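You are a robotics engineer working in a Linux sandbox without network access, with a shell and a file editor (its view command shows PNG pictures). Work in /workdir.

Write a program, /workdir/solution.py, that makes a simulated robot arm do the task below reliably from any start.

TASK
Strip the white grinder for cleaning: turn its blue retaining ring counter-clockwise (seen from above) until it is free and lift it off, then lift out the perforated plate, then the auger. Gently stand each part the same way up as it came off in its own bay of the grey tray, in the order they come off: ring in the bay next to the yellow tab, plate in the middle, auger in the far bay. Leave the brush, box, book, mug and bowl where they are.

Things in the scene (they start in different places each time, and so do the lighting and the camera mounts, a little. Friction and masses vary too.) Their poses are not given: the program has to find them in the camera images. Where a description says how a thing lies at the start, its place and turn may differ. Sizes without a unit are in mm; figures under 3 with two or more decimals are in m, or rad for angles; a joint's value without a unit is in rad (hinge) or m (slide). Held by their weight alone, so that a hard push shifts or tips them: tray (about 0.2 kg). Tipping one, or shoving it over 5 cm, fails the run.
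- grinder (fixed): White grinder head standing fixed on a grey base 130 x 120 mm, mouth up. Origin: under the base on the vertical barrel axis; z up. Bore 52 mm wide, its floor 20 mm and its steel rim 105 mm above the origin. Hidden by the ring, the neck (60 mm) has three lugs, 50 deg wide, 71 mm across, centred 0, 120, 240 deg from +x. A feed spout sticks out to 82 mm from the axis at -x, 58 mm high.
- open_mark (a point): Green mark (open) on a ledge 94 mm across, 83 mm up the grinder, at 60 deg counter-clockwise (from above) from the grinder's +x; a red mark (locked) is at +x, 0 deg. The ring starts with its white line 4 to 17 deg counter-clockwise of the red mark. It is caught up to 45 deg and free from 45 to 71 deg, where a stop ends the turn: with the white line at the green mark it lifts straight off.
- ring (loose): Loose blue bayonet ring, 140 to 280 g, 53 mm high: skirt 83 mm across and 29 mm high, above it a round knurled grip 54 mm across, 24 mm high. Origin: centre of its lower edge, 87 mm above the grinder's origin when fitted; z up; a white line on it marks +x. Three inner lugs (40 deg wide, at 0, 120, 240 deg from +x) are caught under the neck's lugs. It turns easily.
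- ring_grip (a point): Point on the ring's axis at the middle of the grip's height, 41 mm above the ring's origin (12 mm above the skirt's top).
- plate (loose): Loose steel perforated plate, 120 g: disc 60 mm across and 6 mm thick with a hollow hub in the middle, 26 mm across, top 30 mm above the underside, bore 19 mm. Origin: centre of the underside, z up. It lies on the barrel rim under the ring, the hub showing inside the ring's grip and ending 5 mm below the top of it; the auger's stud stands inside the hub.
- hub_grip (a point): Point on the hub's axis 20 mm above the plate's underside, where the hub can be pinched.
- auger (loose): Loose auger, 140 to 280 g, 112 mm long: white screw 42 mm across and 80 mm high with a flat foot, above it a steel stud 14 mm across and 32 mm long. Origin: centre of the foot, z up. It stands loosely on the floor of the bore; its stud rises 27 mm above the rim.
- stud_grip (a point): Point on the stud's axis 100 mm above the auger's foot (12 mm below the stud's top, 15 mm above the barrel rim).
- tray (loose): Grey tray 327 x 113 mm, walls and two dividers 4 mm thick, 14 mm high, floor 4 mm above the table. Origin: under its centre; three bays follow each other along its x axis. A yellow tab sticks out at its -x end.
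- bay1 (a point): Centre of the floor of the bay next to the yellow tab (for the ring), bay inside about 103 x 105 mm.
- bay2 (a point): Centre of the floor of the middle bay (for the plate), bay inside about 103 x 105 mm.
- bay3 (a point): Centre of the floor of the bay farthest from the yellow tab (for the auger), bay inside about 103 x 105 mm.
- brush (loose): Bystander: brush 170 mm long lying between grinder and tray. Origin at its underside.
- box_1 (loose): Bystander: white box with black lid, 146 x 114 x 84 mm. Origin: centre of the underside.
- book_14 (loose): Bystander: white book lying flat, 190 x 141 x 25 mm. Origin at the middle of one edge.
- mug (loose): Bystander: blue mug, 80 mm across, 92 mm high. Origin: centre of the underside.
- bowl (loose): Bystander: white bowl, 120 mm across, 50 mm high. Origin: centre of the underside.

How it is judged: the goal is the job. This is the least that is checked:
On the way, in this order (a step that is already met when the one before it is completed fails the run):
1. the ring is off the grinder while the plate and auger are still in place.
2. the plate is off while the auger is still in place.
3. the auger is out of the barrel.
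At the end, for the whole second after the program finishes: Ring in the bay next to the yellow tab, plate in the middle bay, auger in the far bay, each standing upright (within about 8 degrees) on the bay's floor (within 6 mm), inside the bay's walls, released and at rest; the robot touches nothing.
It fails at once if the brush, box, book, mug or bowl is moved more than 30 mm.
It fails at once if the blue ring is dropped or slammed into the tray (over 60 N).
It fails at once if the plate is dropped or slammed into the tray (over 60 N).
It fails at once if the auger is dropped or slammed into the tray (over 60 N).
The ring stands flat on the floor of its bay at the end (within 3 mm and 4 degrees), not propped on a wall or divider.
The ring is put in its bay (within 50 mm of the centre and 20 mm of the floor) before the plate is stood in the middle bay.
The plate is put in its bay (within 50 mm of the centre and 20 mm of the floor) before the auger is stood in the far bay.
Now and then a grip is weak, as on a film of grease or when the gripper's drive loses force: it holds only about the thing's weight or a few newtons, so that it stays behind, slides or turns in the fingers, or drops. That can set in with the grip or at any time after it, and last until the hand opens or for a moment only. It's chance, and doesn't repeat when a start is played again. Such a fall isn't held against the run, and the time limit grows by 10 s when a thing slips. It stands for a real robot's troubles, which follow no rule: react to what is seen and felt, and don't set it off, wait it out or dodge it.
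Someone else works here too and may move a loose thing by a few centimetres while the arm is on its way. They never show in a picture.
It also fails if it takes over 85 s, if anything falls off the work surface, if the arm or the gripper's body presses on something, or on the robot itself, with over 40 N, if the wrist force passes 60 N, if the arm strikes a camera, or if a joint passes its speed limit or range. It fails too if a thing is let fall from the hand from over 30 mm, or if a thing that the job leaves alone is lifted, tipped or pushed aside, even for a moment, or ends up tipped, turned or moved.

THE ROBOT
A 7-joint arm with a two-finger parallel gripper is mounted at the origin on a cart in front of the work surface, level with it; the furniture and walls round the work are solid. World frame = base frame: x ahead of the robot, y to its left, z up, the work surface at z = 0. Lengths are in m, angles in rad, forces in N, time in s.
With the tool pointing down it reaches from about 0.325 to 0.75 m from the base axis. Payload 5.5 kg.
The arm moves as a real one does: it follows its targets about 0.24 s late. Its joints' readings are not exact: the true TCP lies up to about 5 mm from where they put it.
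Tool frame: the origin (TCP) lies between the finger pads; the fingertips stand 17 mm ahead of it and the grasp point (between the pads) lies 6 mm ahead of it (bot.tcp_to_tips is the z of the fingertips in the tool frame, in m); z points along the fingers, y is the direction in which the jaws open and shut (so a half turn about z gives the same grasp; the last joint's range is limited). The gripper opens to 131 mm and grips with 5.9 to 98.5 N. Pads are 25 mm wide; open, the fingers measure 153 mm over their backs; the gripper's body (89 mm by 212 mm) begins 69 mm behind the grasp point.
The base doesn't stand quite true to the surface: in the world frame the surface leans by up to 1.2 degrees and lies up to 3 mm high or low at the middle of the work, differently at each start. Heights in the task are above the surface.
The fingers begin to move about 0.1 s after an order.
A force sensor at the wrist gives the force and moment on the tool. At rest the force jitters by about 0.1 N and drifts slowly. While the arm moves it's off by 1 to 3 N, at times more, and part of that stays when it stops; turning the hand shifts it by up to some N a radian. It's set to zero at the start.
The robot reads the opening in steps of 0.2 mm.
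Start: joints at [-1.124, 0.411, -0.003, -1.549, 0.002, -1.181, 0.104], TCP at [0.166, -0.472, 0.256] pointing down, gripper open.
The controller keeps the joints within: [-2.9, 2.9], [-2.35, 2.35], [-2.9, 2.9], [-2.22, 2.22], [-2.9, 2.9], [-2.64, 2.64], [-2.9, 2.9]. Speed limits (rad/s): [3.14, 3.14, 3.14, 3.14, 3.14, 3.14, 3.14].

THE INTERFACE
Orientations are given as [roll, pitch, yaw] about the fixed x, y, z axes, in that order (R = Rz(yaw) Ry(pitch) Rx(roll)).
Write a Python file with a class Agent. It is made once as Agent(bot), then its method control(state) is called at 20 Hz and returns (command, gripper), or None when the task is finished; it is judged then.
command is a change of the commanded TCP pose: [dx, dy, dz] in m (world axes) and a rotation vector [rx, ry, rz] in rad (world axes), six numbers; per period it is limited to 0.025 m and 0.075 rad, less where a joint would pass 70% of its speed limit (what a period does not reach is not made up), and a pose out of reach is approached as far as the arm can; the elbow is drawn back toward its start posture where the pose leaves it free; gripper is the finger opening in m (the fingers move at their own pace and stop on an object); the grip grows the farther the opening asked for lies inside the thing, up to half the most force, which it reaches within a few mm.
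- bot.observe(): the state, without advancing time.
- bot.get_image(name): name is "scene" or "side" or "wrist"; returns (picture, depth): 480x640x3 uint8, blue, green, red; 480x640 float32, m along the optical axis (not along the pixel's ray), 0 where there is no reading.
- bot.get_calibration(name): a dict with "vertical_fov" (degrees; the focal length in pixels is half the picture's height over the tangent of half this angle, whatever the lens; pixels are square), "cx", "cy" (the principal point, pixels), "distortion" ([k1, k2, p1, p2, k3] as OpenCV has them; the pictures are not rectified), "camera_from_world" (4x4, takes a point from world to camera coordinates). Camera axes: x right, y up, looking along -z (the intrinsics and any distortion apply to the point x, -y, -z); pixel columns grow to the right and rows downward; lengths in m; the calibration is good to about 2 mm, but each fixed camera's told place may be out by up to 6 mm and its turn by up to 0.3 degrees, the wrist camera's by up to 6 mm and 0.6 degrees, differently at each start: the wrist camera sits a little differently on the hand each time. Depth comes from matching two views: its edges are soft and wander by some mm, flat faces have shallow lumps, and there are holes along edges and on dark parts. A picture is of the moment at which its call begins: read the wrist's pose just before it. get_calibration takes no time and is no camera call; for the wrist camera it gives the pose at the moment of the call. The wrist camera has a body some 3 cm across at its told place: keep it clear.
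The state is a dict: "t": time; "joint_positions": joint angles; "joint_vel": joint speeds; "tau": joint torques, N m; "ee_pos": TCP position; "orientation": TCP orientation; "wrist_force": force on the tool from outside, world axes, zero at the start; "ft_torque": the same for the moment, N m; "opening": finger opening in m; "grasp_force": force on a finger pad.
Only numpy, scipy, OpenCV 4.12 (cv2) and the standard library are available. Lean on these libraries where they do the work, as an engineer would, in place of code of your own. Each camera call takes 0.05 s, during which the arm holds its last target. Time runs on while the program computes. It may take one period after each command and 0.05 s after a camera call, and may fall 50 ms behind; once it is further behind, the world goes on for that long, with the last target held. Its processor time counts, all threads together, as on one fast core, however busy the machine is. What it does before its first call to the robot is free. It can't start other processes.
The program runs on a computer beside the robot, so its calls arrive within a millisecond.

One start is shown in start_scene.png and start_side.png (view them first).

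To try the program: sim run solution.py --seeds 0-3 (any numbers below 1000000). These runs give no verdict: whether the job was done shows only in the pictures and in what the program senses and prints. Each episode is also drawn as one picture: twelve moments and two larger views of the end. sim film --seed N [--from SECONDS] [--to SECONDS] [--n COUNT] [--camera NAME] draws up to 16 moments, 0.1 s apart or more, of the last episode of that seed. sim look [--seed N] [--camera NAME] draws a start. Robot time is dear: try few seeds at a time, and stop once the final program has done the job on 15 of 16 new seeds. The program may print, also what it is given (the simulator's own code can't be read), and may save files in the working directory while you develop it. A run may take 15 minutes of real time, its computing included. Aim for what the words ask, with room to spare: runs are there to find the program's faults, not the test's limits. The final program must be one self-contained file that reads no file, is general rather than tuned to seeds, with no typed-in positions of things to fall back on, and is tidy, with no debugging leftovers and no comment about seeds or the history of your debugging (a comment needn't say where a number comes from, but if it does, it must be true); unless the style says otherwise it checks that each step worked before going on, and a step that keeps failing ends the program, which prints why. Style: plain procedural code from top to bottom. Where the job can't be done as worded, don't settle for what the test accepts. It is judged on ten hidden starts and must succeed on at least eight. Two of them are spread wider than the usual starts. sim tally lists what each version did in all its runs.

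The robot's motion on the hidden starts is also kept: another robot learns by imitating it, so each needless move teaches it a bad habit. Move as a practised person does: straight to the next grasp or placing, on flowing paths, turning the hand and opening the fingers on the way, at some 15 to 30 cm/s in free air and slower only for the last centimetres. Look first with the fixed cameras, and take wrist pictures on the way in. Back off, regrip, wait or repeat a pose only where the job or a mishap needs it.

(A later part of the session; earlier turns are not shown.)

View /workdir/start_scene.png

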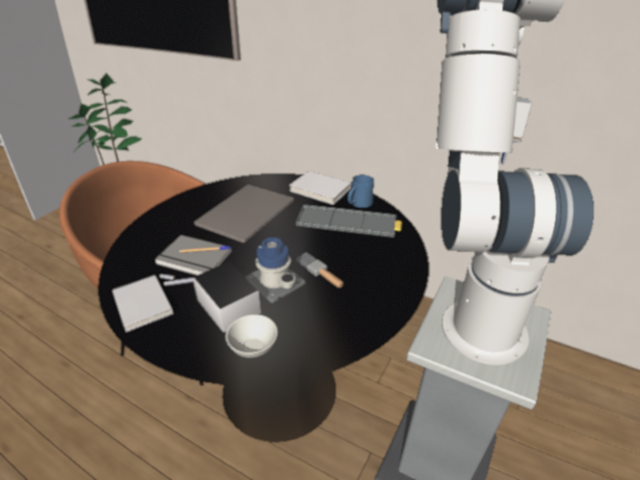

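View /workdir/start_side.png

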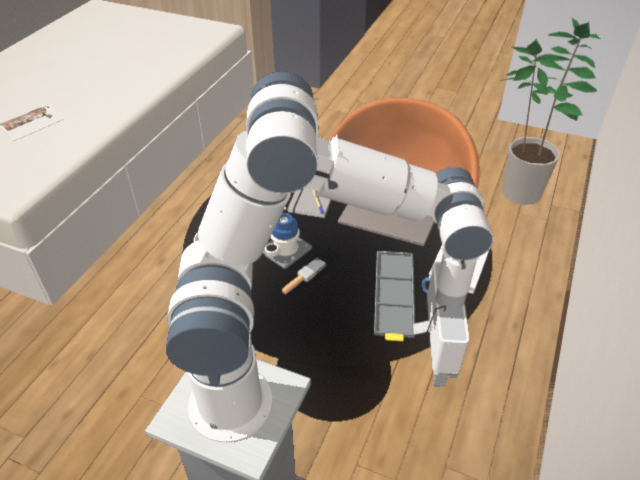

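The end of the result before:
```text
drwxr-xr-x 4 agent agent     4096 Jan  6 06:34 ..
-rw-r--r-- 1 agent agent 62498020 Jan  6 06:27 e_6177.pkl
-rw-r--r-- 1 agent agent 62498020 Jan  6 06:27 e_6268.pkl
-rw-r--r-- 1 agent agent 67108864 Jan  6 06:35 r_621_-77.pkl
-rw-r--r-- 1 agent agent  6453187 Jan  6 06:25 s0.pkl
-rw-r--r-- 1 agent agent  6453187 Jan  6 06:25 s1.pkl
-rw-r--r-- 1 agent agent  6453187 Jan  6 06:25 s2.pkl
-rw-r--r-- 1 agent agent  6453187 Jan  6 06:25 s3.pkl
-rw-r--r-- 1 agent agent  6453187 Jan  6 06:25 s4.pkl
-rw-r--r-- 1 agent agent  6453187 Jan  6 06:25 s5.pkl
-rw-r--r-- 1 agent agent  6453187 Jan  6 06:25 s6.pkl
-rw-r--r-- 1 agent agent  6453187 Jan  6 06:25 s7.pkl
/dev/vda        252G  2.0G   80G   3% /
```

```bash
cd /workdir; python3 - <<'E'
import pickle
u=pickle._Unpickler(open('data/r_621_-77.pkl','rb'))
try: u.load()
except Exception as e: print(e)
steps=[v for v in u.memo.values() if isinstance(v,dict) and 'who' in v]
pics=[v for v in u.memo.values() if isinstance(v,tuple) and len(v)==5 and isinstance(v[0],str)]
print(len(steps),len(pics))
pickle.dump(dict(steps=steps,pics=pics,ev=[]),open('data/r0.pkl','wb'))
s=open('z_dbg.py').read()
s=s.replace("            _pk.dump(_L,open('/workdir/data/%s.pkl'%name,'wb'))","""            P=_L.pop('pics'); _L['n']=len(P)
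            _pk.dump(_L,open('/workdir/data/%s.pkl'%name,'wb'))
            for i in range(0,len(P),25): _pk.dump(P[i:i+25],open('/workdir/data/%s.p%d'%(name,i//25),'wb'))""")
open('z_dbg.py','w').write(s)
E
rm data/r_621_-77.pkl; python3 show.py r0 3 22
```

```text

394 31
 3.08 reach_f p 600.5  -89.6  211.5  20.5 e  17.7   13.3  -31.9 F   0.8    0.8   -1.2 Tz 0.02 o 84.0 sq  0
 3.12 reach_f p 604.9  -84.7  203.5  22.9 e  13.3    8.4  -27.8 F   0.6   -0.9   -0.4 Tz 0.03 o 84.0 sq  0
 3.17 reach_f p 608.6  -81.6  197.0  24.6 e   9.8    5.5  -25.2 F   1.0   -1.5    1.0 Tz 0.03 o 84.0 sq  0
 3.23 reach_f p 611.4  -79.4  191.1  25.9 e   7.1    3.5  -23.2 F   0.1   -1.1    0.9 Tz 0.03 o 84.0 sq  0
 3.27 reach_f p 614.2  -76.8  185.6  26.8 e   4.4    1.0  -21.8 F  -0.9   -0.3    1.1 Tz 0.02 o 84.0 sq  0
 3.38 reach_f p 618.4  -73.0  176.1  27.9 e   0.3   -2.8  -20.2 F   0.4    1.0    0.1 Tz 0.02 o 84.0 sq  0
 3.42 reach_f p 619.1  -74.0  172.1  28.1 e  -0.3   -1.6  -20.2 F  -1.3   -0.5   -0.6 Tz 0.03 o 84.0 sq  0
 3.48 reach_f p 620.3  -75.5  168.7  28.1 e  -1.2    0.2  -20.8 F  -0.9   -0.8    0.2 Tz 0.01 o 84.0 sq  0
 3.52 reach_f p 621.2  -76.4  164.7  28.1 e  -1.7    1.4  -20.4 F   0.3   -0.6    0.1 Tz 0.02 o 84.0 sq  0
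 3.58 reach_f p 620.9  -76.6  159.9  28.2 e  -1.3    1.8  -18.1 F   0.4   -0.8   -0.1 Tz 0.01 o 84.0 sq  0
 3.67 reach_f p 620.4  -76.8  150.8  28.3 e  -0.7    2.0  -10.6 F   0.0    0.3   -0.8 Tz 0.02 o 84.0 sq  0
 3.73 reach_f p 620.3  -76.9  147.3  28.4 e  -0.6    2.1   -7.2 F   0.3    0.0   -0.7 Tz 0.02 o 84.0 sq  0
 3.77 reach_f p 620.3  -76.8  144.8  28.4 e  -0.6    2.0   -4.6 F   0.3   -0.7   -0.4 Tz 0.03 o 84.0 sq  0
 3.83 reach_f p 620.3  -76.4  142.9  28.4 e  -0.6    1.6   -2.7 F   0.0   -0.8   -0.6 Tz 0.02 o 84.0 sq  0
 3.88 close_o p 619.9  -76.1  141.5  28.4 e  -0.3    1.3   -1.3 F   0.1   -0.3   -0.5 Tz 0.02 o 84.0 sq  0
 3.92 close_o p 619.4  -75.9  140.4  28.4 e   0.2    1.1   -0.2 F  -0.3   -0.6   -0.1 Tz 0.02 o 84.0 sq  0
 3.98 close_o p 618.7  -75.8  139.5  28.4 e   0.9    0.9    0.6 F   0.2   -0.5    0.2 Tz 0.02 o 78.9 sq  0
 4.03 close_o p 618.0  -75.6  138.8  28.4 e   1.7    0.8    1.4 F   0.3   -0.6    0.1 Tz 0.01 o 69.5 sq  0
 4.08 close_o p 617.7  -75.4  138.3  28.4 e   2.0    0.6    1.8 F  -0.1   -0.3    0.0 Tz 0.01 o 58.5 sq  0
 4.12 close_o p 618.1  -75.4  138.4  28.3 e   1.5    0.6    1.8 F  -0.1   -0.3   -1.9 Tz 0.02 o 52.9 sq 49
 4.17 close_o p 618.6  -75.4  138.4  28.3 e   1.1    0.6    1.7 F   0.0   -0.6   -1.9 Tz 0.02 o 52.9 sq 49
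 4.22 unlock_ p 618.9  -75.4  138.5  28.3 e   0.8    0.6    1.6 F  -0.0   -0.6   -2.0 Tz 0.02 o 52.9 sq 49
 4.28 unlock_ p 619.1  -75.4  138.7  28.3 e   0.5    0.6    1.5 F  -0.1   -0.4   -2.0 Tz 0.02 o 52.9 sq 49
 4.33 unlock_ p 619.3  -75.4  138.7  28.3 e   0.4    0.6    1.4 F  -0.1   -0.5   -1.9 Tz 0.02 o 52.9 sq 49
 4.38 unlock_ p 619.4  -75.4  138.8  28.4 e   0.2    0.6    1.4 F   0.1   -0.7   -1.9 Tz 0.01 o 52.9 sq 49
 4.42 unlock_ p 619.6  -75.4  138.8  28.7 e   0.1    0.6    1.3 F   0.3   -0.5   -1.6 Tz 0.01 o 52.9 sq 49
 4.47 unlock_ p 619.6  -75.4  138.9  29.2 e   0.0    0.6    1.3 F  -0.2    0.2   -2.0 Tz 0.00 o 52.9 sq 49
 4.53 unlock_ p 619.7  -75.4  138.9  30.0 e  -0.0    0.5    1.3 F  -0.5   -0.5   -1.7 Tz 0.01 o 52.9 sq 49
 4.58 unlock_ p 619.7  -75.4  138.9  31.2 e  -0.0    0.6    1.3 F   0.2   -0.4   -1.7 Tz 0.02 o 52.9 sq 49
 4.62 unlock_ p 619.7  -75.5  138.9  32.7 e  -0.0    0.7    1.3 F   0.7   -0.2   -2.1 Tz 0.01 o 52.9 sq 49
 4.67 unlock_ p 619.7  -75.4  138.9  34.5 e  -0.0    0.6    1.3 F   0.0   -0.5   -2.5 Tz 0.01 o 52.9 sq 49
 4.72 unlock_ p 619.8  -75.3  138.8  36.5 e  -0.1    0.5    1.4 F  -1.9   -0.7   -1.7 Tz 0.01 o 52.9 sq 49
 4.78 unlock_ p 619.9  -75.4  138.4  38.8 e  -0.2    0.6    1.8 F  -3.1   -0.7   -1.0 Tz 0.00 o 52.9 sq 49
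 4.83 unlock_ p 620.0  -75.6  138.3  41.1 e  -0.3    0.8    1.8 F  -4.5   -0.4    5.3 Tz-0.02 o 52.9 sq 49
 4.88 unlock_ p 620.1  -75.9  138.3  43.6 e  -0.5    1.0    2.0 F  -6.9    0.4   15.1 Tz-0.06 o 52.9 sq 49
 4.92 unlock_ p 620.3  -76.2  138.2  46.1 e  -0.8    1.3    2.3 F  -6.7    0.6   18.9 Tz-0.08 o 52.9 sq 49
 4.97 unlock_ p 620.4  -76.1  138.2  48.6 e  -1.0    1.3    2.6 F  -6.8    1.1   18.2 Tz-0.10 o 52.9 sq 49
 5.03 unlock_ p 620.4  -76.0  138.3  51.1 e  -1.1    1.2    3.0 F  -5.7    0.9   17.4 Tz-0.11 o 52.9 sq 49
 5.08 unlock_ p 620.4  -76.0  138.3  53.7 e  -1.1    1.2    3.3 F  -5.0    1.2   15.4 Tz-0.08 o 52.9 sq 49
 5.12 unlock_ p 620.3  -76.1  138.3  56.2 e  -1.2    1.2    3.5 F  -3.1   -0.2   13.6 Tz-0.05 o 52.9 sq 49
 5.17 unlock_ p 620.3  -76.1  138.3  58.6 e  -1.2    1.3    3.8 F  -2.5   -1.3   11.4 Tz-0.03 o 52.9 sq 49
 5.22 unlock_ p 620.2  -76.1  138.3  60.7 e  -1.1    1.3    4.0 F  -2.4   -1.4    8.9 Tz-0.02 o 52.9 sq 49
 5.28 unlock_ p 620.2  -76.1  138.3  62.5 e  -1.1    1.2    4.1 F  -1.8   -1.3    6.6 Tz-0.01 o 52.9 sq 49
 5.33 unlock_ p 620.1  -76.0  138.3  63.9 e  -1.0    1.1    4.2 F  -1.0   -1.1    4.9 Tz-0.00 o 52.9 sq 49
 5.38 unlock_ p 620.1  -75.9  138.3  65.0 e  -1.0    1.0    4.2 F  -1.8   -1.2    4.4 Tz-0.00 o 52.9 sq 49
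 5.47 lift    p 620.1  -75.8  138.4  66.5 e  -1.0    1.0    4.4 F  -1.4   -1.2    4.4 Tz 0.00 o 52.9 sq 49
 5.53 lift    p 620.1  -75.7  138.4  67.0 e  -1.0    0.9    5.8 F  -0.5   -1.5    0.9 Tz 0.02 o 52.9 sq 49
 5.58 lift    p 619.9  -75.3  138.5  67.3 e  -0.7    0.5    9.1 F   0.7   -0.9   -1.5 Tz 0.04 o 52.9 sq 49
 5.62 lift    p 619.2  -74.8  138.8  67.4 e  -0.1   -0.0   14.8 F   0.6   -0.7   -2.7 Tz 0.03 o 52.9 sq 49
 5.67 lift    p 617.9  -74.7  139.5  67.5 e   1.2   -0.1   22.1 F  -0.5   -1.0   -3.4 Tz 0.03 o 52.9 sq 49
 5.72 lift    p 617.5  -74.9  141.9  67.6 e   1.6    0.1   29.4 F   0.2    0.3   -3.0 Tz 0.02 o 52.9 sq 49
 5.78 lift    p 617.8  -75.2  146.1  67.6 e   1.3    0.4   35.1 F  -0.1   -0.2   -2.6 Tz 0.02 o 52.9 sq 49
 5.83 lift    p 618.2  -75.3  152.1  67.6 e   0.9    0.5   38.9 F  -0.1   -1.2   -1.5 Tz 0.02 o 52.9 sq 49
 5.88 lift    p 618.7  -75.4  159.5  67.6 e   0.4    0.6   39.9 F  -0.6   -1.2   -1.9 Tz 0.01 o 52.9 sq 49
 5.92 carry_t p 619.3  -75.5  167.9  67.7 e  -0.3    0.8   37.7 F  -0.5   -1.0   -2.0 Tz 0.02 o 52.9 sq 49
 5.97 carry_t p 619.8  -75.5  176.5  67.7 e  -1.6    2.0   32.9 F  -0.2   -0.7   -1.5 Tz 0.02 o 52.9 sq 49
 6.03 carry_t p 620.1  -75.6  184.8  67.7 e  -3.9    5.0   26.2 F   0.1   -1.2   -1.8 Tz 0.03 o 52.9 sq 49
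 6.08 carry_t p 620.2  -75.5  192.2  67.6 e  -7.7   10.0   19.1 F   0.4   -1.3   -0.5 Tz 0.03 o 52.9 sq 49
 6.12 carry_t p 619.8  -75.0  198.1  67.6 e -12.4   16.8   13.2 F   0.5   -0.6   -1.2 Tz 0.02 o 52.9 sq 49
 6.17 carry_t p 618.3  -73.5  202.2  67.6 e -17.3   24.4    9.2 F   1.0   -2.1   -1.3 Tz 0.02 o 52.9 sq 49
 6.22 carry_t p 616.9  -70.5  205.4  67.6 e -22.9   31.4    6.0 F   0.1   -1.5   -2.1 Tz 0.03 o 52.9 sq 49
 6.28 carry_t p 613.8  -65.9  208.1  67.7 e -27.0   37.1    3.2 F   0.9   -0.9   -1.0 Tz 0.03 o 52.9 sq 49
 6.33 carry_t p 608.1  -59.4  209.1  67.7 e -28.6   40.8    2.3 F  -1.0   -1.7   -1.5 Tz 0.02 o 52.9 sq 49
 6.38 carry_t p 602.4  -50.9  209.4  67.9 e -30.0   42.5    2.0 F   0.2   -0.5   -2.6 Tz 0.03 o 52.9 sq 49
 6.42 carry_t p 596.5  -41.7  210.1  68.0 e -31.4   43.5    1.2 F   0.6   -0.8   -3.0 Tz 0.01 o 52.9 sq 49
 6.47 carry_t p 590.5  -32.2  210.9  68.1 e -32.5   44.3    0.5 F   0.6   -1.5   -2.5 Tz 0.03 o 52.9 sq 49
 6.53 carry_t p 584.0  -22.5  211.4  68.2 e -33.2   44.8   -0.0 F   1.1   -1.6   -3.3 Tz 0.02 o 52.9 sq 49
 6.58 carry_t p 577.2  -12.5  211.7  68.3 e -33.6   45.0   -0.4 F   0.8   -1.4   -2.2 Tz 0.03 o 52.9 sq 49
 6.62 carry_t p 570.3   -2.5  212.0  68.4 e -33.9   45.2   -0.6 F   1.3    0.6   -2.0 Tz 0.03 o 52.9 sq 49
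 6.67 carry_t p 563.3    7.7  212.2  68.5 e -34.0   45.3   -0.8 F   0.9   -0.4   -1.4 Tz 0.02 o 52.9 sq 49
 6.72 carry_t p 556.2   17.8  212.3  68.6 e -34.1   45.4   -0.9 F  -0.4   -1.6   -0.5 Tz 0.03 o 52.9 sq 49
 6.83 carry_t p 541.9   38.2  212.5  68.7 e -34.3   45.4   -1.1 F  -0.8   -0.7   -3.1 Tz 0.02 o 52.9 sq 49
 6.88 carry_t p 535.6   47.7  212.8  68.9 e -35.7   46.0   -1.1 F   0.4    1.9   -2.6 Tz 0.03 o 52.9 sq 49
 6.92 carry_t p 529.4   55.8  212.7  68.8 e -37.4   47.7   -0.4 F   0.7   -1.7   -2.9 Tz 0.03 o 52.9 sq 49
 6.97 carry_t p 521.6   65.7  212.5  68.8 e -37.6   47.7    0.2 F   0.3   -1.5   -3.3 Tz 0.02 o 52.9 sq 49
 7.03 carry_t p 513.7   77.1  212.6  68.9 e -36.8   45.6   -0.8 F   1.5    0.0   -2.5 Tz 0.02 o 52.9 sq 49
 7.12 carry_t p 498.1   98.2  213.4  69.2 e -31.0   38.2   -9.3 F  -1.6   -0.9   -1.5 Tz 0.03 o 52.9 sq 49
 7.17 carry_t p 491.5  107.6  213.6  69.3 e -26.6   32.4  -16.7 F  -2.6    1.7   -0.7 Tz 0.03 o 52.9 sq 49
 7.22 carry_t p 486.0  115.1  212.7  69.3 e -21.7   26.3  -24.5 F   0.1   -1.4   -0.3 Tz 0.02 o 52.9 sq 49
 7.28 carry_t p 480.4  122.9  209.9  69.4 e -15.8   18.7  -31.4 F  -0.5   -1.2    0.1 Tz 0.02 o 52.9 sq 49
 7.33 carry_t p 475.7  130.0  205.4  69.5 e -10.8   11.5  -36.9 F  -0.7    1.0   -0.7 Tz 0.02 o 52.9 sq 49
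 7.42 carry_t p 471.1  138.1  195.4  69.6 e  -6.2    3.4  -46.8 F   0.1   -0.6    0.1 Tz 0.02 o 52.9 sq 49
 7.47 carry_t p 469.6  140.2  188.5  69.5 e  -4.5    1.6  -49.9 F   0.2   -0.1   -1.8 Tz 0.01 o 52.9 sq 49
 7.53 carry_t p 469.2  141.5  180.8  69.5 e  -3.9    0.9  -52.1 F  -0.8   -1.1   -0.1 Tz 0.01 o 52.9 sq 49
 7.58 carry_t p 469.0  142.9  171.2  69.4 e  -3.4    0.1  -52.4 F  -0.0   -0.7   -1.8 Tz 0.03 o 52.9 sq 49
 7.62 carry_t p 468.1  143.6  160.5  69.3 e  -2.4   -0.4  -51.7 F  -0.3   -1.4   -2.8 Tz 0.02 o 52.9 sq 49
 7.72 carry_t p 467.4  145.1  139.8  69.2 e  -1.8   -1.7  -48.3 F   1.0   -0.3   -3.5 Tz 0.02 o 52.9 sq 49
 7.78 carry_t p 467.0  145.3  130.6  69.2 e  -1.4   -2.0  -45.1 F  -0.3   -0.1   -2.4 Tz 0.01 o 52.9 sq 49
 7.83 carry_t p 467.7  145.7  122.3  69.2 e  -2.1   -2.3  -41.1 F   0.1   -1.2   -1.8 Tz 0.02 o 52.9 sq 49
 7.88 carry_t p 468.2  146.1  113.2  69.2 e  -2.5   -2.8  -35.1 F   0.8   -1.1   -2.2 Tz 0.01 o 52.9 sq 49
 7.92 carry_t p 467.6  146.0  104.6  69.2 e  -1.9   -2.7  -28.8 F   0.7   -0.8   -3.7 Tz 0.01 o 52.9 sq 49
 8.03 carry_t p 467.1  145.8   91.5  69.1 e  -1.5   -2.5  -19.8 F   0.4    0.4   -2.5 Tz 0.03 o 52.9 sq 49
 8.07 carry_t p 467.1  145.4   86.7  69.1 e  -1.8   -1.9  -16.9 F   0.5   -0.4   -2.3 Tz 0.01 o 52.9 sq 49
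 8.12 carry_t p 467.0  144.8   82.4  69.1 e  -2.3   -1.1  -14.6 F   0.7   -0.6   -2.5 Tz 0.01 o 52.9 sq 49
 8.18 carry_t p 466.7  144.2   78.5  69.1 e  -2.6   -0.3  -12.6 F   0.3   -0.7   -2.3 Tz 0.03 o 52.9 sq 49
 8.22 carry_t p 466.3  143.6   74.9  69.1 e  -2.4    0.5  -11.0 F   0.5   -0.4   -2.8 Tz 0.02 o 52.9 sq 49
 8.28 carry_t p 465.8  143.0   71.8  69.1 e  -2.0    1.0   -9.9 F   0.2   -0.1   -2.5 Tz 0.02 o 52.9 sq 49
 8.32 carry_t p 465.5  142.6   69.0  69.2 e  -1.7    1.4   -9.1 F   0.3   -0.2   -2.1 Tz 0.02 o 52.9 sq 49
 8.38 carry_t p 465.2  142.4   66.5  69.3 e  -1.4    1.7   -8.6 F   0.5   -1.1   -2.4 Tz 0.03 o 52.9 sq 49
 8.43 carry_t p 464.8  142.5   64.1  69.3 e  -1.0    1.6   -8.2 F   0.5   -0.7   -2.7 Tz 0.02 o 52.9 sq 49
 8.47 carry_t p 464.3  142.7   61.7  69.2 e  -0.5    1.4   -7.7 F   0.3   -0.1   -1.9 Tz 0.02 o 52.9 sq 49
 8.53 carry_t p 463.9  142.8   59.4  69.2 e  -0.1    1.3   -6.8 F  -0.1   -0.4   -2.4 Tz 0.03 o 52.9 sq 49
 8.57 carry_t p 463.8  142.8   57.3  69.2 e   0.0    1.3   -5.3 F   0.8    0.2   -2.0 Tz 0.02 o 52.9 sq 49
 8.62 carry_t p 463.5  142.7   55.2  69.2 e   0.3    1.3   -3.3 F   0.2   -0.1   -2.1 Tz 0.03 o 52.9 sq 49
 8.68 carry_t p 463.9  142.7   54.5  69.2 e  -0.1    1.3   -2.6 F  -1.2    1.6   24.9 Tz 0.02 o 52.9 sq 49
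 8.72 open_fr p 463.9  142.7   54.4  69.2 e  -0.0    0.0    0.1 F  -7.8    3.6   51.4 Tz-0.01 o 52.9 sq 49
 8.78 open_fr p 463.9  142.7   54.3  69.2 e   0.0    0.0    0.2 F  -7.9    4.7   57.8 Tz-0.04 o 52.9 sq 49
 8.82 open_fr p 462.4  142.4   52.3  69.3 e   1.5    0.3    2.2 F -15.6   11.6   77.0 Tz 0.28 o 58.0 sq 42
 8.88 withdra p 462.9  142.2   52.7  69.2 e   1.0    0.5    2.0 F  -4.2    1.6   19.8 Tz 0.05 o 67.3 sq  9
 8.93 withdra p 462.7  141.6   52.6  69.3 e   1.2    1.1    3.2 F  -3.7    2.3   22.7 Tz 0.10 o 77.4 sq 11
 8.97 withdra p 462.6  141.3   52.7  69.2 e   1.3    1.4    6.0 F  -4.5    1.3   21.5 Tz 0.06 o 81.6 sq 11
 9.07 reach_f p 462.5  141.3   52.8  69.2 e   1.5    1.4   18.0 F  -2.2    1.4   10.3 Tz 0.09 o 83.6 sq  5
 9.12 reach_f p 462.1  141.3   53.0  69.2 e   1.8    1.5   26.7 F   0.8    1.3    3.5 Tz 0.06 o 83.8 sq  2
 9.18 reach_f p 460.4  140.4   53.5  69.2 e   3.5    2.3   36.0 F   1.3    0.0   -1.3 Tz 0.05 o 84.0 sq  0
 9.22 reach_f p 458.0  139.4   56.3  69.2 e   5.9    3.3   43.2 F  -1.1   -0.9   -3.2 Tz 0.02 o 84.0 sq  0
 9.28 reach_f p 458.4  139.4   63.1  69.1 e   5.5    3.3   46.4 F  -0.5   -1.2   -0.8 Tz 0.02 o 84.0 sq  0
 9.32 reach_f p 460.0  140.0   71.7  69.1 e   4.0    2.6   47.8 F   1.3    0.8    0.7 Tz 0.02 o 84.0 sq  0
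 9.38 reach_f p 460.8  140.2   80.6  69.1 e   4.0    1.2   48.9 F   0.5    0.6   -0.3 Tz 0.03 o 84.0 sq  0
 9.43 reach_f p 461.1  140.3   89.9  69.1 e   5.8   -1.7   49.6 F  -0.8    0.2   -0.8 Tz 0.02 o 78.9 sq  0
 9.47 reach_f p 461.5  140.2   99.4  69.2 e   9.1   -6.8   50.0 F  -0.7   -1.0    0.1 Tz 0.02 o 69.5 sq  0
 9.53 reach_f p 462.0  140.2  109.1  69.3 e  13.8  -14.1   49.6 F  -0.2   -1.0   -0.8 Tz 0.03 o 60.9 sq  0
 9.57 reach_f p 463.0  140.2  118.9  69.5 e  19.2  -23.0   47.4 F  -1.2    0.0   -0.2 Tz 0.01 o 57.8 sq  0
 9.62 reach_f p 465.4  138.1  128.7  69.6 e  24.0  -31.0   43.2 F  -0.3    0.9    0.4 Tz 0.01 o 56.6 sq  0
 9.68 reach_f p 469.0  133.7  138.3  69.6 e  27.7  -36.7   37.0 F   0.2    0.1    1.5 Tz 0.01 o 56.3 sq  0
 9.72 reach_f p 473.8  127.7  147.1  69.6 e  30.1  -40.9   29.8 F   1.3    0.7    0.7 Tz 0.01 o 56.1 sq  0
 9.78 reach_f p 479.6  120.2  154.6  69.6 e  31.6  -43.5   22.6 F   0.5   -1.1    1.0 Tz 0.01 o 56.1 sq  0
 9.82 reach_f p 485.8  111.4  160.6  69.5 e  32.7  -44.9   16.5 F  -0.7   -0.8    0.9 Tz 0.02 o 55.9 sq  0
 9.88 reach_f p 492.3  102.0  165.7  69.4 e  33.5  -45.7   11.5 F  -0.7    0.2   -0.6 Tz 0.02 o 55.9 sq  0
 9.93 reach_f p 499.7   92.2  171.0  69.2 e  33.3  -46.0    6.2 F  -0.2    0.6    1.7 Tz 0.02 o 55.9 sq  0
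 9.97 reach_f p 507.1   82.3  174.1  69.1 e  33.2  -46.3    3.1 F   0.2   -0.0    2.1 Tz 0.03 o 55.9 sq  0
10.03 reach_f p 513.6   71.9  175.4  69.0 e  34.0  -46.1    1.8 F  -1.3   -0.4    1.0 Tz 0.02 o 55.9 sq  0
10.07 reach_f p 520.3   61.9  176.2  68.9 e  34.6  -46.2    1.0 F  -0.6   -0.9    0.6 Tz 0.02 o 55.9 sq  0
10.12 reach_f p 527.3   52.2  176.5  68.9 e  34.9  -46.6    0.7 F   0.2    0.3    0.8 Tz 0.02 o 55.9 sq  0
10.18 reach_f p 534.4   42.2  176.8  68.9 e  35.0  -46.9    0.4 F  -0.6    0.0    1.2 Tz 0.03 o 55.9 sq  0
10.22 reach_f p 541.7   32.1  176.9  68.9 e  35.0  -46.9    0.2 F   0.5   -0.7   -0.8 Tz 0.01 o 55.9 sq  0
10.28 reach_f p 548.9   22.1  177.0  68.9 e  35.1  -47.1    0.1 F  -0.2   -1.5   -1.2 Tz 0.02 o 55.9 sq  0
10.32 reach_f p 556.1   12.0  177.1  68.9 e  35.1  -47.1    0.1 F  -0.4    0.1    0.9 Tz 0.02 o 55.9 sq  0
10.38 reach_f p 563.4    1.9  177.1  68.9 e  35.1  -47.2    0.1 F  -0.8   -0.6    0.1 Tz 0.02 o 55.9 sq  0
10.43 reach_f p 570.7   -8.2  177.1  68.9 e  34.6  -46.6    0.1 F  -0.1    0.6    0.0 Tz 0.01 o 55.9 sq  0
10.47 reach_f p 578.0  -18.3  177.0  69.0 e  33.1  -44.6    0.2 F   0.3   -0.1   -0.1 Tz 0.02 o 55.9 sq  0
10.53 reach_f p 585.2  -28.3  176.9  69.0 e  30.1  -40.5    0.2 F  -0.5   -0.5    0.5 Tz 0.03 o 55.9 sq  0
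< truncated lines 144-207 >
...8.9  102.5   62.0  69.1 e  -1.4    0.1  -13.6 F  -0.1   -0.6   -2.1 Tz 0.02 o 24.3 sq 49
14.12 carry_t p 568.3  101.8   55.1  69.1 e  -0.8    0.7  -10.8 F  -0.6   -0.1   -1.1 Tz 0.02 o 24.3 sq 49
14.18 carry_t p 568.0  101.7   52.6  69.1 e  -0.6    0.8  -10.3 F  -0.5    0.1   -1.2 Tz 0.01 o 24.3 sq 49
14.22 carry_t p 568.1  101.7   50.5  69.1 e  -0.6    0.9  -10.1 F   0.1    0.1   -0.8 Tz 0.02 o 24.3 sq 49
14.28 carry_t p 568.1  101.6   48.1  69.1 e  -0.7    1.0   -9.8 F   0.7   -0.4   -1.3 Tz 0.03 o 24.3 sq 49
14.32 carry_t p 567.9  101.4   45.6  69.1 e  -0.5    1.1   -9.3 F   0.3   -0.5   -1.0 Tz 0.02 o 24.3 sq 49
14.38 carry_t p 567.7  101.3   43.2  69.2 e  -0.2    1.2   -8.8 F   0.3   -0.8   -1.6 Tz 0.01 o 24.3 sq 49
14.43 carry_t p 567.5  101.2   40.9  69.4 e  -0.1    1.3   -7.8 F   0.7   -0.7   -1.0 Tz 0.03 o 24.3 sq 49
14.47 carry_t p 567.4  101.1   38.7  69.5 e   0.0    1.4   -6.3 F   0.1   -0.7   -1.3 Tz 0.02 o 24.3 sq 49
14.53 carry_t p 567.3  101.1   36.7  69.6 e   0.1    1.4   -4.3 F  -0.0   -0.4   -0.9 Tz 0.02 o 24.3 sq 49
14.57 carry_t p 567.2  101.0   34.9  69.7 e   0.3    1.5   -2.6 F   0.3   -0.7   -1.1 Tz 0.01 o 24.3 sq 49
14.62 carry_t p 567.1  101.0   33.9  69.8 e   0.3    1.6   -1.5 F  -4.7    0.4   10.5 Tz 0.01 o 24.3 sq 49
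14.68 open_fr p 567.8  100.9   33.8  69.8 e  -0.7    0.0    0.0 F  -4.0    1.3   19.1 Tz 0.01 o 24.3 sq 49
14.72 open_fr p 567.9  100.9   33.8  69.8 e  -0.8    0.1    0.0 F  -3.7    1.3   19.8 Tz 0.00 o 24.3 sq 49
14.78 open_fr p 567.8  100.8   33.0  69.9 e  -0.7    0.2    0.9 F  -0.6   -0.4    0.3 Tz 0.02 o 29.4 sq  0
14.82 withdra p 567.1  100.1   32.2  69.9 e  -0.0    0.8    1.8 F  -0.6   -1.0   -0.5 Tz 0.02 o 38.9 sq  0
14.88 withdra p 567.5   99.9   32.6  70.0 e  -0.4    1.1    2.5 F   0.2   -0.6    0.6 Tz 0.02 o 49.0 sq  0
14.93 withdra p 567.4   99.8   32.6  70.0 e  -0.3    1.2    5.4 F   0.3   -0.5    0.4 Tz 0.03 o 53.5 sq  0
15.03 reach_f p 567.5   99.0   32.7  70.1 e  -0.3    1.9   17.5 F   0.2   -0.4    0.5 Tz 0.02 o 55.8 sq  0
15.07 reach_f p 567.1   98.9   32.8  70.1 e   0.0    2.0   26.3 F   1.0    0.1    0.4 Tz 0.02 o 55.9 sq  0
15.12 reach_f p 564.4   98.7   33.1  70.0 e   2.7    2.2   35.8 F  -0.1   -0.3   -1.8 Tz 0.03 o 55.9 sq  0
15.18 reach_f p 561.8   98.3   36.5  70.0 e   5.3    2.7   42.4 F  -1.5   -0.8   -1.7 Tz 0.01 o 55.9 sq  0
15.22 reach_f p 561.6   98.2   43.4  70.0 e   5.5    2.7   45.4 F  -1.9   -1.1   -1.1 Tz 0.03 o 55.9 sq  0
15.28 reach_f p 563.0   98.7   52.5  70.0 e   4.1    2.2   46.3 F  -0.8   -1.3   -1.4 Tz 0.03 o 55.9 sq  0
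15.32 reach_f p 564.7   99.0   62.6  70.0 e   2.4    1.9   46.3 F   0.9   -0.8   -0.8 Tz 0.03 o 55.9 sq  0
15.38 reach_f p 565.4   99.1   72.3  70.0 e   1.8    1.7   46.5 F   0.8    0.0   -0.3 Tz 0.02 o 55.9 sq  0
15.43 reach_f p 565.4   99.1   81.8  70.0 e   2.2    0.3   47.0 F   0.6   -0.2   -0.1 Tz 0.02 o 55.9 sq  0
15.47 reach_f p 565.4   98.9   91.6  70.0 e   3.2   -2.9   47.3 F  -1.2    0.2   -0.3 Tz 0.02 o 50.8 sq  0
15.53 reach_f p 565.6   98.2  101.5  70.0 e   4.8   -8.2   47.4 F  -0.8    0.8   -1.2 Tz 0.02 o 46.4 sq  0
15.57 reach_f p 565.9   96.8  111.5  70.0 e   7.0  -15.4   46.6 F  -0.9    0.1   -1.0 Tz 0.02 o 44.9 sq  0
15.62 reach_f p 566.6   94.4  121.6  70.0 e   9.5  -23.6   44.3 F  -0.4   -0.5   -0.8 Tz 0.02 o 44.4 sq  0
15.68 reach_f p 567.8   90.8  131.6  70.0 e  11.8  -31.8   40.1 F  -0.1   -1.2    0.0 Tz 0.03 o 44.0 sq  0
15.72 reach_f p 569.7   85.9  141.1  70.1 e  13.5  -38.8   34.0 F  -0.2    0.4   -0.6 Tz 0.02 o 44.0 sq  0
15.78 reach_f p 572.1   79.0  149.9  70.1 e  14.7  -44.0   26.8 F   0.5    0.2   -0.2 Tz 0.02 o 44.0 sq  0
15.82 reach_f p 575.0   70.4  157.6  70.0 e  15.4  -47.3   19.6 F   0.4   -0.7    0.4 Tz 0.01 o 44.0 sq  0
15.88 reach_f p 578.1   60.6  163.6  69.9 e  15.9  -49.5   13.5 F   0.3   -0.8    0.4 Tz 0.02 o 44.0 sq  0
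15.93 reach_f p 581.1   50.2  168.0  69.9 e  16.4  -51.0    9.2 F  -1.2   -0.4    0.7 Tz 0.02 o 44.0 sq  0
15.97 reach_f p 584.1   39.5  171.3  69.8 e  17.0  -52.3    5.9 F  -1.2   -1.0   -0.1 Tz 0.02 o 44.0 sq  0
16.02 reach_f p 587.7   28.5  175.2  69.7 e  17.0  -53.3    2.0 F  -0.4   -0.2    0.1 Tz 0.01 o 44.0 sq  0
16.07 reach_f p 592.1   17.1  178.5  69.7 e  16.2  -53.8   -1.3 F   0.4   -0.8    1.8 Tz 0.02 o 44.0 sq  0
16.12 reach_f p 595.7    5.3  179.7  69.7 e  16.1  -53.6   -2.6 F   0.8   -1.4    1.5 Tz 0.03 o 44.0 sq  0
16.18 reach_f p 598.9   -6.6  180.1  69.7 e  15.9  -51.8   -3.0 F  -0.5   -0.9    0.0 Tz 0.02 o 44.0 sq  0
16.23 reach_f p 602.2  -18.3  180.3  69.7 e  14.8  -47.8   -3.5 F  -0.1   -1.0   -0.3 Tz 0.03 o 44.0 sq  0
16.27 reach_f p 605.5  -29.9  180.3  69.7 e  13.0  -41.3   -4.3 F   1.2   -1.3   -0.1 Tz 0.01 o 44.0 sq  0
16.32 reach_f p 608.6  -41.0  180.2  69.6 e  10.8  -32.9   -5.3 F   0.3   -1.2    0.3 Tz 0.03 o 44.0 sq  0
16.43 reach_f p 613.4  -59.1  179.4  69.5 e   6.2  -15.6   -8.1 F   0.7   -1.9    0.2 Tz 0.03 o 44.0 sq  0
16.48 reach_f p 615.3  -65.0  178.4  69.6 e   4.1   -9.4  -10.2 F   1.0   -1.8    0.4 Tz 0.03 o 44.0 sq  0
16.52 reach_f p 616.8  -68.5  176.9  69.7 e   2.1   -5.4  -12.3 F   0.3   -1.3    0.4 Tz 0.02 o 44.0 sq  0
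16.57 reach_f p 617.4  -70.2  174.6  69.8 e   1.1   -3.0  -13.9 F   1.1   -0.6   -0.9 Tz 0.02 o 44.0 sq  0
16.62 reach_f p 616.9  -71.2  171.7  69.9 e   1.3   -1.7  -15.0 F  -1.0   -0.7   -0.3 Tz 0.02 o 44.0 sq  0
16.73 reach_f p 620.4  -72.1  166.8  70.0 e  -2.2   -0.7  -18.0 F   1.0   -0.8    0.4 Tz 0.02 o 44.0 sq  0
16.77 reach_f p 620.7  -72.1  163.9  70.0 e  -2.3   -0.9  -19.1 F  -0.6   -0.6    0.8 Tz 0.04 o 44.0 sq  0
16.82 reach_f p 620.4  -71.9  160.2  70.1 e  -1.7   -1.4  -19.5 F  -0.6   -0.9    0.6 Tz 0.02 o 44.0 sq  0
16.88 reach_f p 620.1  -71.7  155.8  70.1 e  -1.2   -1.9  -19.1 F  -0.2   -0.7    0.2 Tz 0.03 o 44.0 sq  0
16.93 reach_f p 619.8  -71.6  151.1  70.1 e  -0.7   -2.2  -17.9 F   0.0   -0.7    0.2 Tz 0.02 o 44.0 sq  0
17.02 reach_f p 619.8  -71.4  142.2  70.1 e  -0.6   -2.4  -12.5 F   0.0    0.0    1.2 Tz 0.03 o 44.0 sq  0
17.07 reach_f p 619.6  -71.6  138.4  70.1 e  -0.4   -2.2   -9.0 F   0.4   -0.7   -0.2 Tz 0.02 o 44.0 sq  0
17.12 reach_f p 619.7  -71.9  135.5  70.1 e  -0.5   -2.0   -6.2 F   0.4   -1.3    0.3 Tz 0.03 o 44.0 sq  0
17.18 reach_f p 619.8  -71.9  133.1  70.1 e  -0.7   -1.9   -3.8 F   0.9   -0.9   -0.2 Tz 0.02 o 44.0 sq  0
17.23 reach_f p 619.8  -71.9  131.3  70.1 e  -0.7   -1.9   -2.0 F   0.5   -0.3   -0.4 Tz 0.01 o 44.0 sq  0
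17.27 reach_f p 619.7  -72.4  130.2  70.1 e  -0.6   -1.4   -0.9 F   0.3   -0.4    0.2 Tz 0.02 o 44.0 sq  0
17.32 close_o p 619.7  -73.2  129.7  70.1 e  -0.5   -0.6   -0.4 F  -0.2   -0.6    0.4 Tz 0.01 o 44.0 sq  0
17.38 close_o p 619.7  -73.8  129.5  70.0 e  -0.5   -0.0   -0.2 F   0.0   -0.6    0.4 Tz 0.02 o 44.0 sq  0
17.43 close_o p 619.7  -74.1  129.3  70.0 e  -0.5    0.3    0.0 F  -0.0   -0.6    0.1 Tz 0.02 o 38.9 sq  0
17.48 close_o p 619.7  -74.2  129.1  70.0 e  -0.5    0.4    0.2 F   0.0   -0.5   -0.1 Tz 0.02 o 29.4 sq  0
17.52 close_o p 619.6  -74.3  129.0  70.0 e  -0.5    0.5    0.3 F   0.0   -0.6    0.1 Tz 0.02 o 18.5 sq  0
17.57 close_o p 619.7  -74.4  128.9  70.0 e  -0.5    0.6    0.4 F  -0.3   -0.7    0.4 Tz 0.02 o 13.1 sq 49
17.62 close_o p 619.7  -74.5  128.9  70.0 e  -0.5    0.6    0.4 F  -0.2   -0.3    1.3 Tz 0.03 o 13.1 sq 49
17.68 lift    p 619.7  -74.5  128.9  70.0 e  -0.5    0.7    0.5 F  -0.3   -0.1    1.7 Tz 0.02 o 13.1 sq 49
17.73 lift    p 619.6  -74.6  128.9  70.0 e  -0.5    0.7    1.7 F  -0.2    0.1    2.3 Tz 0.02 o 13.1 sq 49
17.77 lift    p 619.6  -74.6  128.9  70.0 e  -0.5    0.8    4.5 F  -0.2    0.4    2.5 Tz 0.03 o 13.1 sq 49
17.82 lift    p 619.6  -74.7  128.9  70.0 e  -0.5    0.9    9.5 F  -0.4    0.5    2.6 Tz 0.03 o 13.1 sq 49
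17.88 lift    p 619.6  -74.8  129.0  70.0 e  -0.5    1.0   16.6 F  -0.1    0.3    2.3 Tz 0.03 o 13.1 sq 49
17.93 lift    p 619.0  -75.1  128.9  70.0 e   0.2    1.3   25.5 F   2.1   -0.6    0.5 Tz 0.03 o 13.1 sq 49
17.98 lift    p 616.0  -75.6  129.2  69.9 e   3.1    1.7   35.1 F   0.8   -0.6   -3.6 Tz 0.03 o 13.1 sq 49
18.02 lift    p 614.7  -76.0  131.9  69.9 e   4.5    2.2   42.4 F   3.5    1.4   -4.6 Tz 0.01 o 13.1 sq 49
18.07 lift    p 615.0  -77.0  139.1  69.8 e   4.1    3.2   45.2 F   2.3   -0.7   -3.9 Tz 0.03 o 13.1 sq 49
18.12 lift    p 615.9  -77.7  148.5  69.7 e   3.3    3.8   45.8 F   1.3   -0.5   -1.7 Tz 0.01 o 13.1 sq 49
18.18 lift    p 616.6  -77.7  158.0  69.7 e   2.6    3.9   46.3 F   0.0   -0.2   -0.6 Tz 0.02 o 13.1 sq 49
18.23 lift    p 616.8  -77.7  167.3  69.7 e   2.3    3.9   46.9 F  -0.6   -0.4   -2.0 Tz 0.03 o 13.1 sq 49
18.27 lift    p 616.9  -77.7  176.5  69.8 e   2.3    3.8   46.4 F  -0.9   -0.1   -2.2 Tz 0.02 o 13.1 sq 49
18.32 carry_t p 617.0  -77.7  186.0  69.7 e   2.3    4.1   44.0 F  -1.0    0.1   -2.0 Tz 0.02 o 13.1 sq 49
18.38 carry_t p 617.2  -77.7  195.5  69.7 e   2.6    5.4   39.4 F  -0.5   -0.1   -1.6 Tz 0.02 o 13.1 sq 49
18.43 carry_t p 617.4  -77.8  204.6  69.7 e   3.5    8.8   33.0 F   0.5   -0.8   -1.1 Tz 0.02 o 13.1 sq 49
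18.48 carry_t p 617.7  -77.7  213.0  69.7 e   5.3   14.6   25.7 F   1.2   -1.9   -1.1 Tz 0.03 o 13.1 sq 49
18.52 carry_t p 618.2  -77.2  220.1  69.6 e   7.8   22.5   18.7 F   0.7   -2.1   -1.8 Tz 0.03 o 13.1 sq 49
18.57 carry_t p 618.9  -75.8  225.6  69.5 e  10.7   31.6   13.2 F   0.5   -0.7   -1.6 Tz 0.02 o 13.1 sq 49
18.62 carry_t p 620.3  -73.6  229.7  69.4 e  13.5   41.0    9.1 F  -1.2   -1.9   -0.9 Tz 0.03 o 13.1 sq 49
18.73 carry_t p 625.2  -60.6  235.0  69.5 e  16.9   51.5    3.7 F  -0.5   -2.2   -2.3 Tz 0.03 o 13.1 sq 49
18.77 carry_t p 628.9  -50.4  238.1  69.7 e  17.3   52.8    0.6 F   1.0   -0.1   -1.9 Tz 0.02 o 13.1 sq 49
18.82 carry_t p 632.8  -41.1  240.8  69.7 e  17.3   54.7   -2.3 F   0.1   -0.8    0.0 Tz 0.03 o 13.1 sq 49
18.88 carry_t p 636.8  -30.7  241.6  69.8 e  17.3   55.5   -3.3 F  -1.1   -1.5   -0.7 Tz 0.03 o 13.1 sq 49
18.93 carry_t p 640.8  -18.5  241.5  69.9 e  17.2   54.4   -3.3 F  -0.1    0.3   -2.3 Tz 0.03 o 13.1 sq 49
19.02 carry_t p 648.8    5.8  240.9  70.1 e  15.7   48.4   -2.9 F   0.2    0.3   -2.0 Tz 0.04 o 13.1 sq 49
19.07 carry_t p 652.2   16.6  240.5  70.1 e  14.4   43.4   -3.5 F  -0.1    1.5   -2.7 Tz 0.03 o 13.1 sq 49
19.12 carry_t p 655.4   25.8  240.5  70.1 e  12.5   37.8   -6.3 F  -0.1   -0.7   -2.7 Tz 0.03 o 13.1 sq 49
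19.18 carry_t p 659.0   34.9  240.4  70.1 e   9.4   30.3  -11.2 F   0.2   -0.6   -2.2 Tz 0.01 o 13.1 sq 49
19.23 carry_t p 662.3   44.4  239.5  70.1 e   6.3   21.3  -17.4 F   1.1    0.0   -1.2 Tz 0.02 o 13.1 sq 49
19.32 carry_t p 665.4   57.2  233.6  70.2 e   3.2    8.5  -30.1 F   1.1    0.8   -1.5 Tz 0.01 o 13.1 sq 49
19.38 carry_t p 665.2   59.8  229.1  70.2 e   3.4    5.9  -35.6 F  -1.4    0.1   -2.5 Tz 0.02 o 13.1 sq 49
19.43 carry_t p 668.5   61.9  224.8  70.1 e   0.1    3.9  -41.3 F   1.2   -1.0    0.3 Tz 0.04 o 13.1 sq 49
19.48 carry_t p 671.1   64.1  218.4  70.1 e  -2.5    1.6  -44.8 F   1.3   -0.3    0.3 Tz 0.03 o 13.1 sq 49
19.52 carry_t p 671.3   66.6  208.9  70.2 e  -2.6   -0.9  -45.2 F   0.5   -0.4   -3.0 Tz 0.03 o 13.1 sq 49
19.57 carry_t p 670.7   67.8  198.8  70.2 e  -2.1   -2.0  -44.0 F   0.1    0.4   -2.9 Tz 0.02 o 13.1 sq 49
19.68 carry_t p 671.0   67.1  180.0  70.2 e  -2.4   -1.5  -37.4 F   0.6    0.5   -3.1 Tz 0.03 o 13.1 sq 49
19.73 carry_t p 670.6   67.0  171.4  70.2 e  -2.2   -1.9  -31.7 F  -0.3    0.1   -2.6 Tz 0.03 o 13.1 sq 49
19.77 carry_t p 670.8   67.0  164.0  70.2 e  -2.8   -2.9  -25.6 F   1.1    0.1   -2.4 Tz 0.02 o 13.1 sq 49
19.82 carry_t p 670.9   66.9  157.0  70.1 e  -3.3   -3.9  -19.4 F   0.9   -0.1   -2.2 Tz 0.02 o 13.1 sq 49
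19.88 carry_t p 670.3   66.4  150.6  70.1 e  -2.9   -3.9  -14.4 F   0.3    0.6   -2.7 Tz 0.02 o 13.1 sq 49
19.98 carry_t p 669.0   64.2  142.6  69.7 e  -1.6   -1.7  -10.3 F  -0.0   -1.0   -2.6 Tz 0.02 o 13.1 sq 49
20.02 carry_t p 668.8   63.2  140.4  69.6 e  -1.3   -0.5  -10.1 F  -0.2   -0.9   -1.8 Tz 0.03 o 13.1 sq 49
20.07 carry_t p 668.8   62.6  138.6  69.4 e  -1.2    0.5  -10.3 F  -0.6   -1.0   -1.4 Tz 0.01 o 13.1 sq 49
20.12 carry_t p 668.9   62.4  136.6  69.4 e  -1.0    1.2  -10.2 F  -0.2   -1.0   -1.5 Tz 0.02 o 13.1 sq 49
20.18 carry_t p 668.6   62.5  134.1  69.4 e  -0.7    1.3   -9.7 F   0.3   -1.0   -1.9 Tz 0.02 o 13.1 sq 49
20.23 carry_t p 668.2   62.7  131.6  69.4 e  -0.3    1.1   -9.2 F  -0.3   -0.6   -2.2 Tz 0.03 o 13.1 sq 49
20.27 carry_t p 668.1   63.1  129.2  69.5 e  -0.2    0.8   -8.8 F  -0.0   -0.4   -2.3 Tz 0.03 o 13.1 sq 49
20.32 carry_t p 668.0   63.5  127.0  69.6 e  -0.1    0.4   -8.6 F   0.5   -0.6   -2.0 Tz 0.02 o 13.1 sq 49
20.38 carry_t p 667.9   63.7  124.8  69.7 e   0.0    0.1   -8.4 F   0.3   -0.6   -2.0 Tz 0.02 o 13.1 sq 49
20.43 carry_t p 667.9   63.8  122.7  69.8 e   0.1    0.0   -8.3 F   0.0   -0.7   -2.2 Tz 0.02 o 13.1 sq 49
20.48 carry_t p 667.8   63.8  120.6  69.8 e   0.1    0.0   -8.1 F  -0.1   -0.0   -1.6 Tz 0.02 o 13.1 sq 49
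20.52 carry_t p 667.8   63.8  118.6  69.9 e   0.1    0.0   -7.5 F   0.1   -0.4   -1.6 Tz 0.03 o 13.1 sq 49
20.57 carry_t p 667.7   63.9  116.6  69.9 e   0.2   -0.0   -6.1 F   0.4   -0.4   -1.7 Tz 0.03 o 13.1 sq 49
20.62 carry_t p 667.6   63.9  114.6  69.9 e   0.3   -0.0   -4.2 F  -0.1   -0.3   -2.3 Tz 0.03 o 13.1 sq 49
20.68 carry_t p 667.4   63.8  113.3  69.9 e   0.5    0.0   -2.9 F  -6.1   -0.6   13.6 Tz 0.03 o 13.1 sq 49
20.73 open_fr p 668.1   63.8  113.3  69.9 e  -0.7    0.0    0.0 F  -4.2    0.0   16.9 Tz 0.03 o 13.1 sq 49
20.77 open_fr p 668.3   63.7  113.3  69.9 e  -0.9    0.1   -0.0 F  -3.9    0.5   16.6 Tz 0.02 o 13.1 sq 49
20.82 open_fr p 668.5   63.9  112.3  69.9 e  -1.1   -0.0    1.0 F  -0.3   -1.0    0.3 Tz 0.03 o 18.2 sq  0
20.88 withdra p 667.3   63.8  110.9  69.9 e   0.1    0.1    2.6 F  -0.5   -1.0   -1.2 Tz 0.02 o 27.5 sq  0
20.93 withdra p 667.5   63.7  111.5  70.0 e  -0.1    0.1    3.7 F   0.1   -1.0    0.5 Tz 0.03 o 37.4 sq  0
20.98 withdra p 667.8   63.8  111.9  70.0 e  -0.4    0.0    7.5 F   0.6   -0.6    1.1 Tz 0.03 o 41.7 sq  0
21.07         p 667.0   63.6  111.2  70.0 e   0.4    0.2   23.8 F   0.5   -0.8   -0.1 Tz 0.03 o 43.7 sq  0
21.12         p 666.0   63.3  111.8  70.0 e   1.4    0.5   32.8 F   1.6   -0.8    0.9 Tz 0.03 o 43.9 sq  0
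21.18         p 663.1   62.7  112.6  70.0 e   4.3    1.1   40.8 F   0.1   -0.7   -1.0 Tz 0.03 o 44.0 sq  0
21.23         p 661.9   61.9  117.6  70.0 e   5.5    1.9   42.7 F  -0.3   -0.2   -2.3 Tz 0.03 o 44.0 sq  0
21.27         p 663.6   61.1  127.0  69.9 e   3.8    2.7   37.4 F   0.5   -0.8    1.1 Tz 0.03 o 44.0 sq  0
21.32         p 665.9   61.4  137.5  69.9 e   1.6    2.4   28.7 F   3.4   -0.2    2.2 Tz 0.03 o 44.0 sq  0
21.38         p 667.3   62.7  146.5  70.0 e   0.1    1.1   19.9 F   1.5    0.8    2.2 Tz 0.02 o 44.0 sq  0
21.43         p 668.0   63.8  153.5  70.1 e  -0.6    0.0   12.9 F   0.9   -0.6    1.4 Tz 0.03 o 44.0 sq  0
21.48         p 668.2   64.2  158.2  70.1 e  -0.8   -0.3    8.2 F   0.5   -0.5    1.1 Tz 0.02 o 44.0 sq  0
[ 0.0003 -0.0031  0.0028 -0.0014 -0.0066 -0.0005]
```

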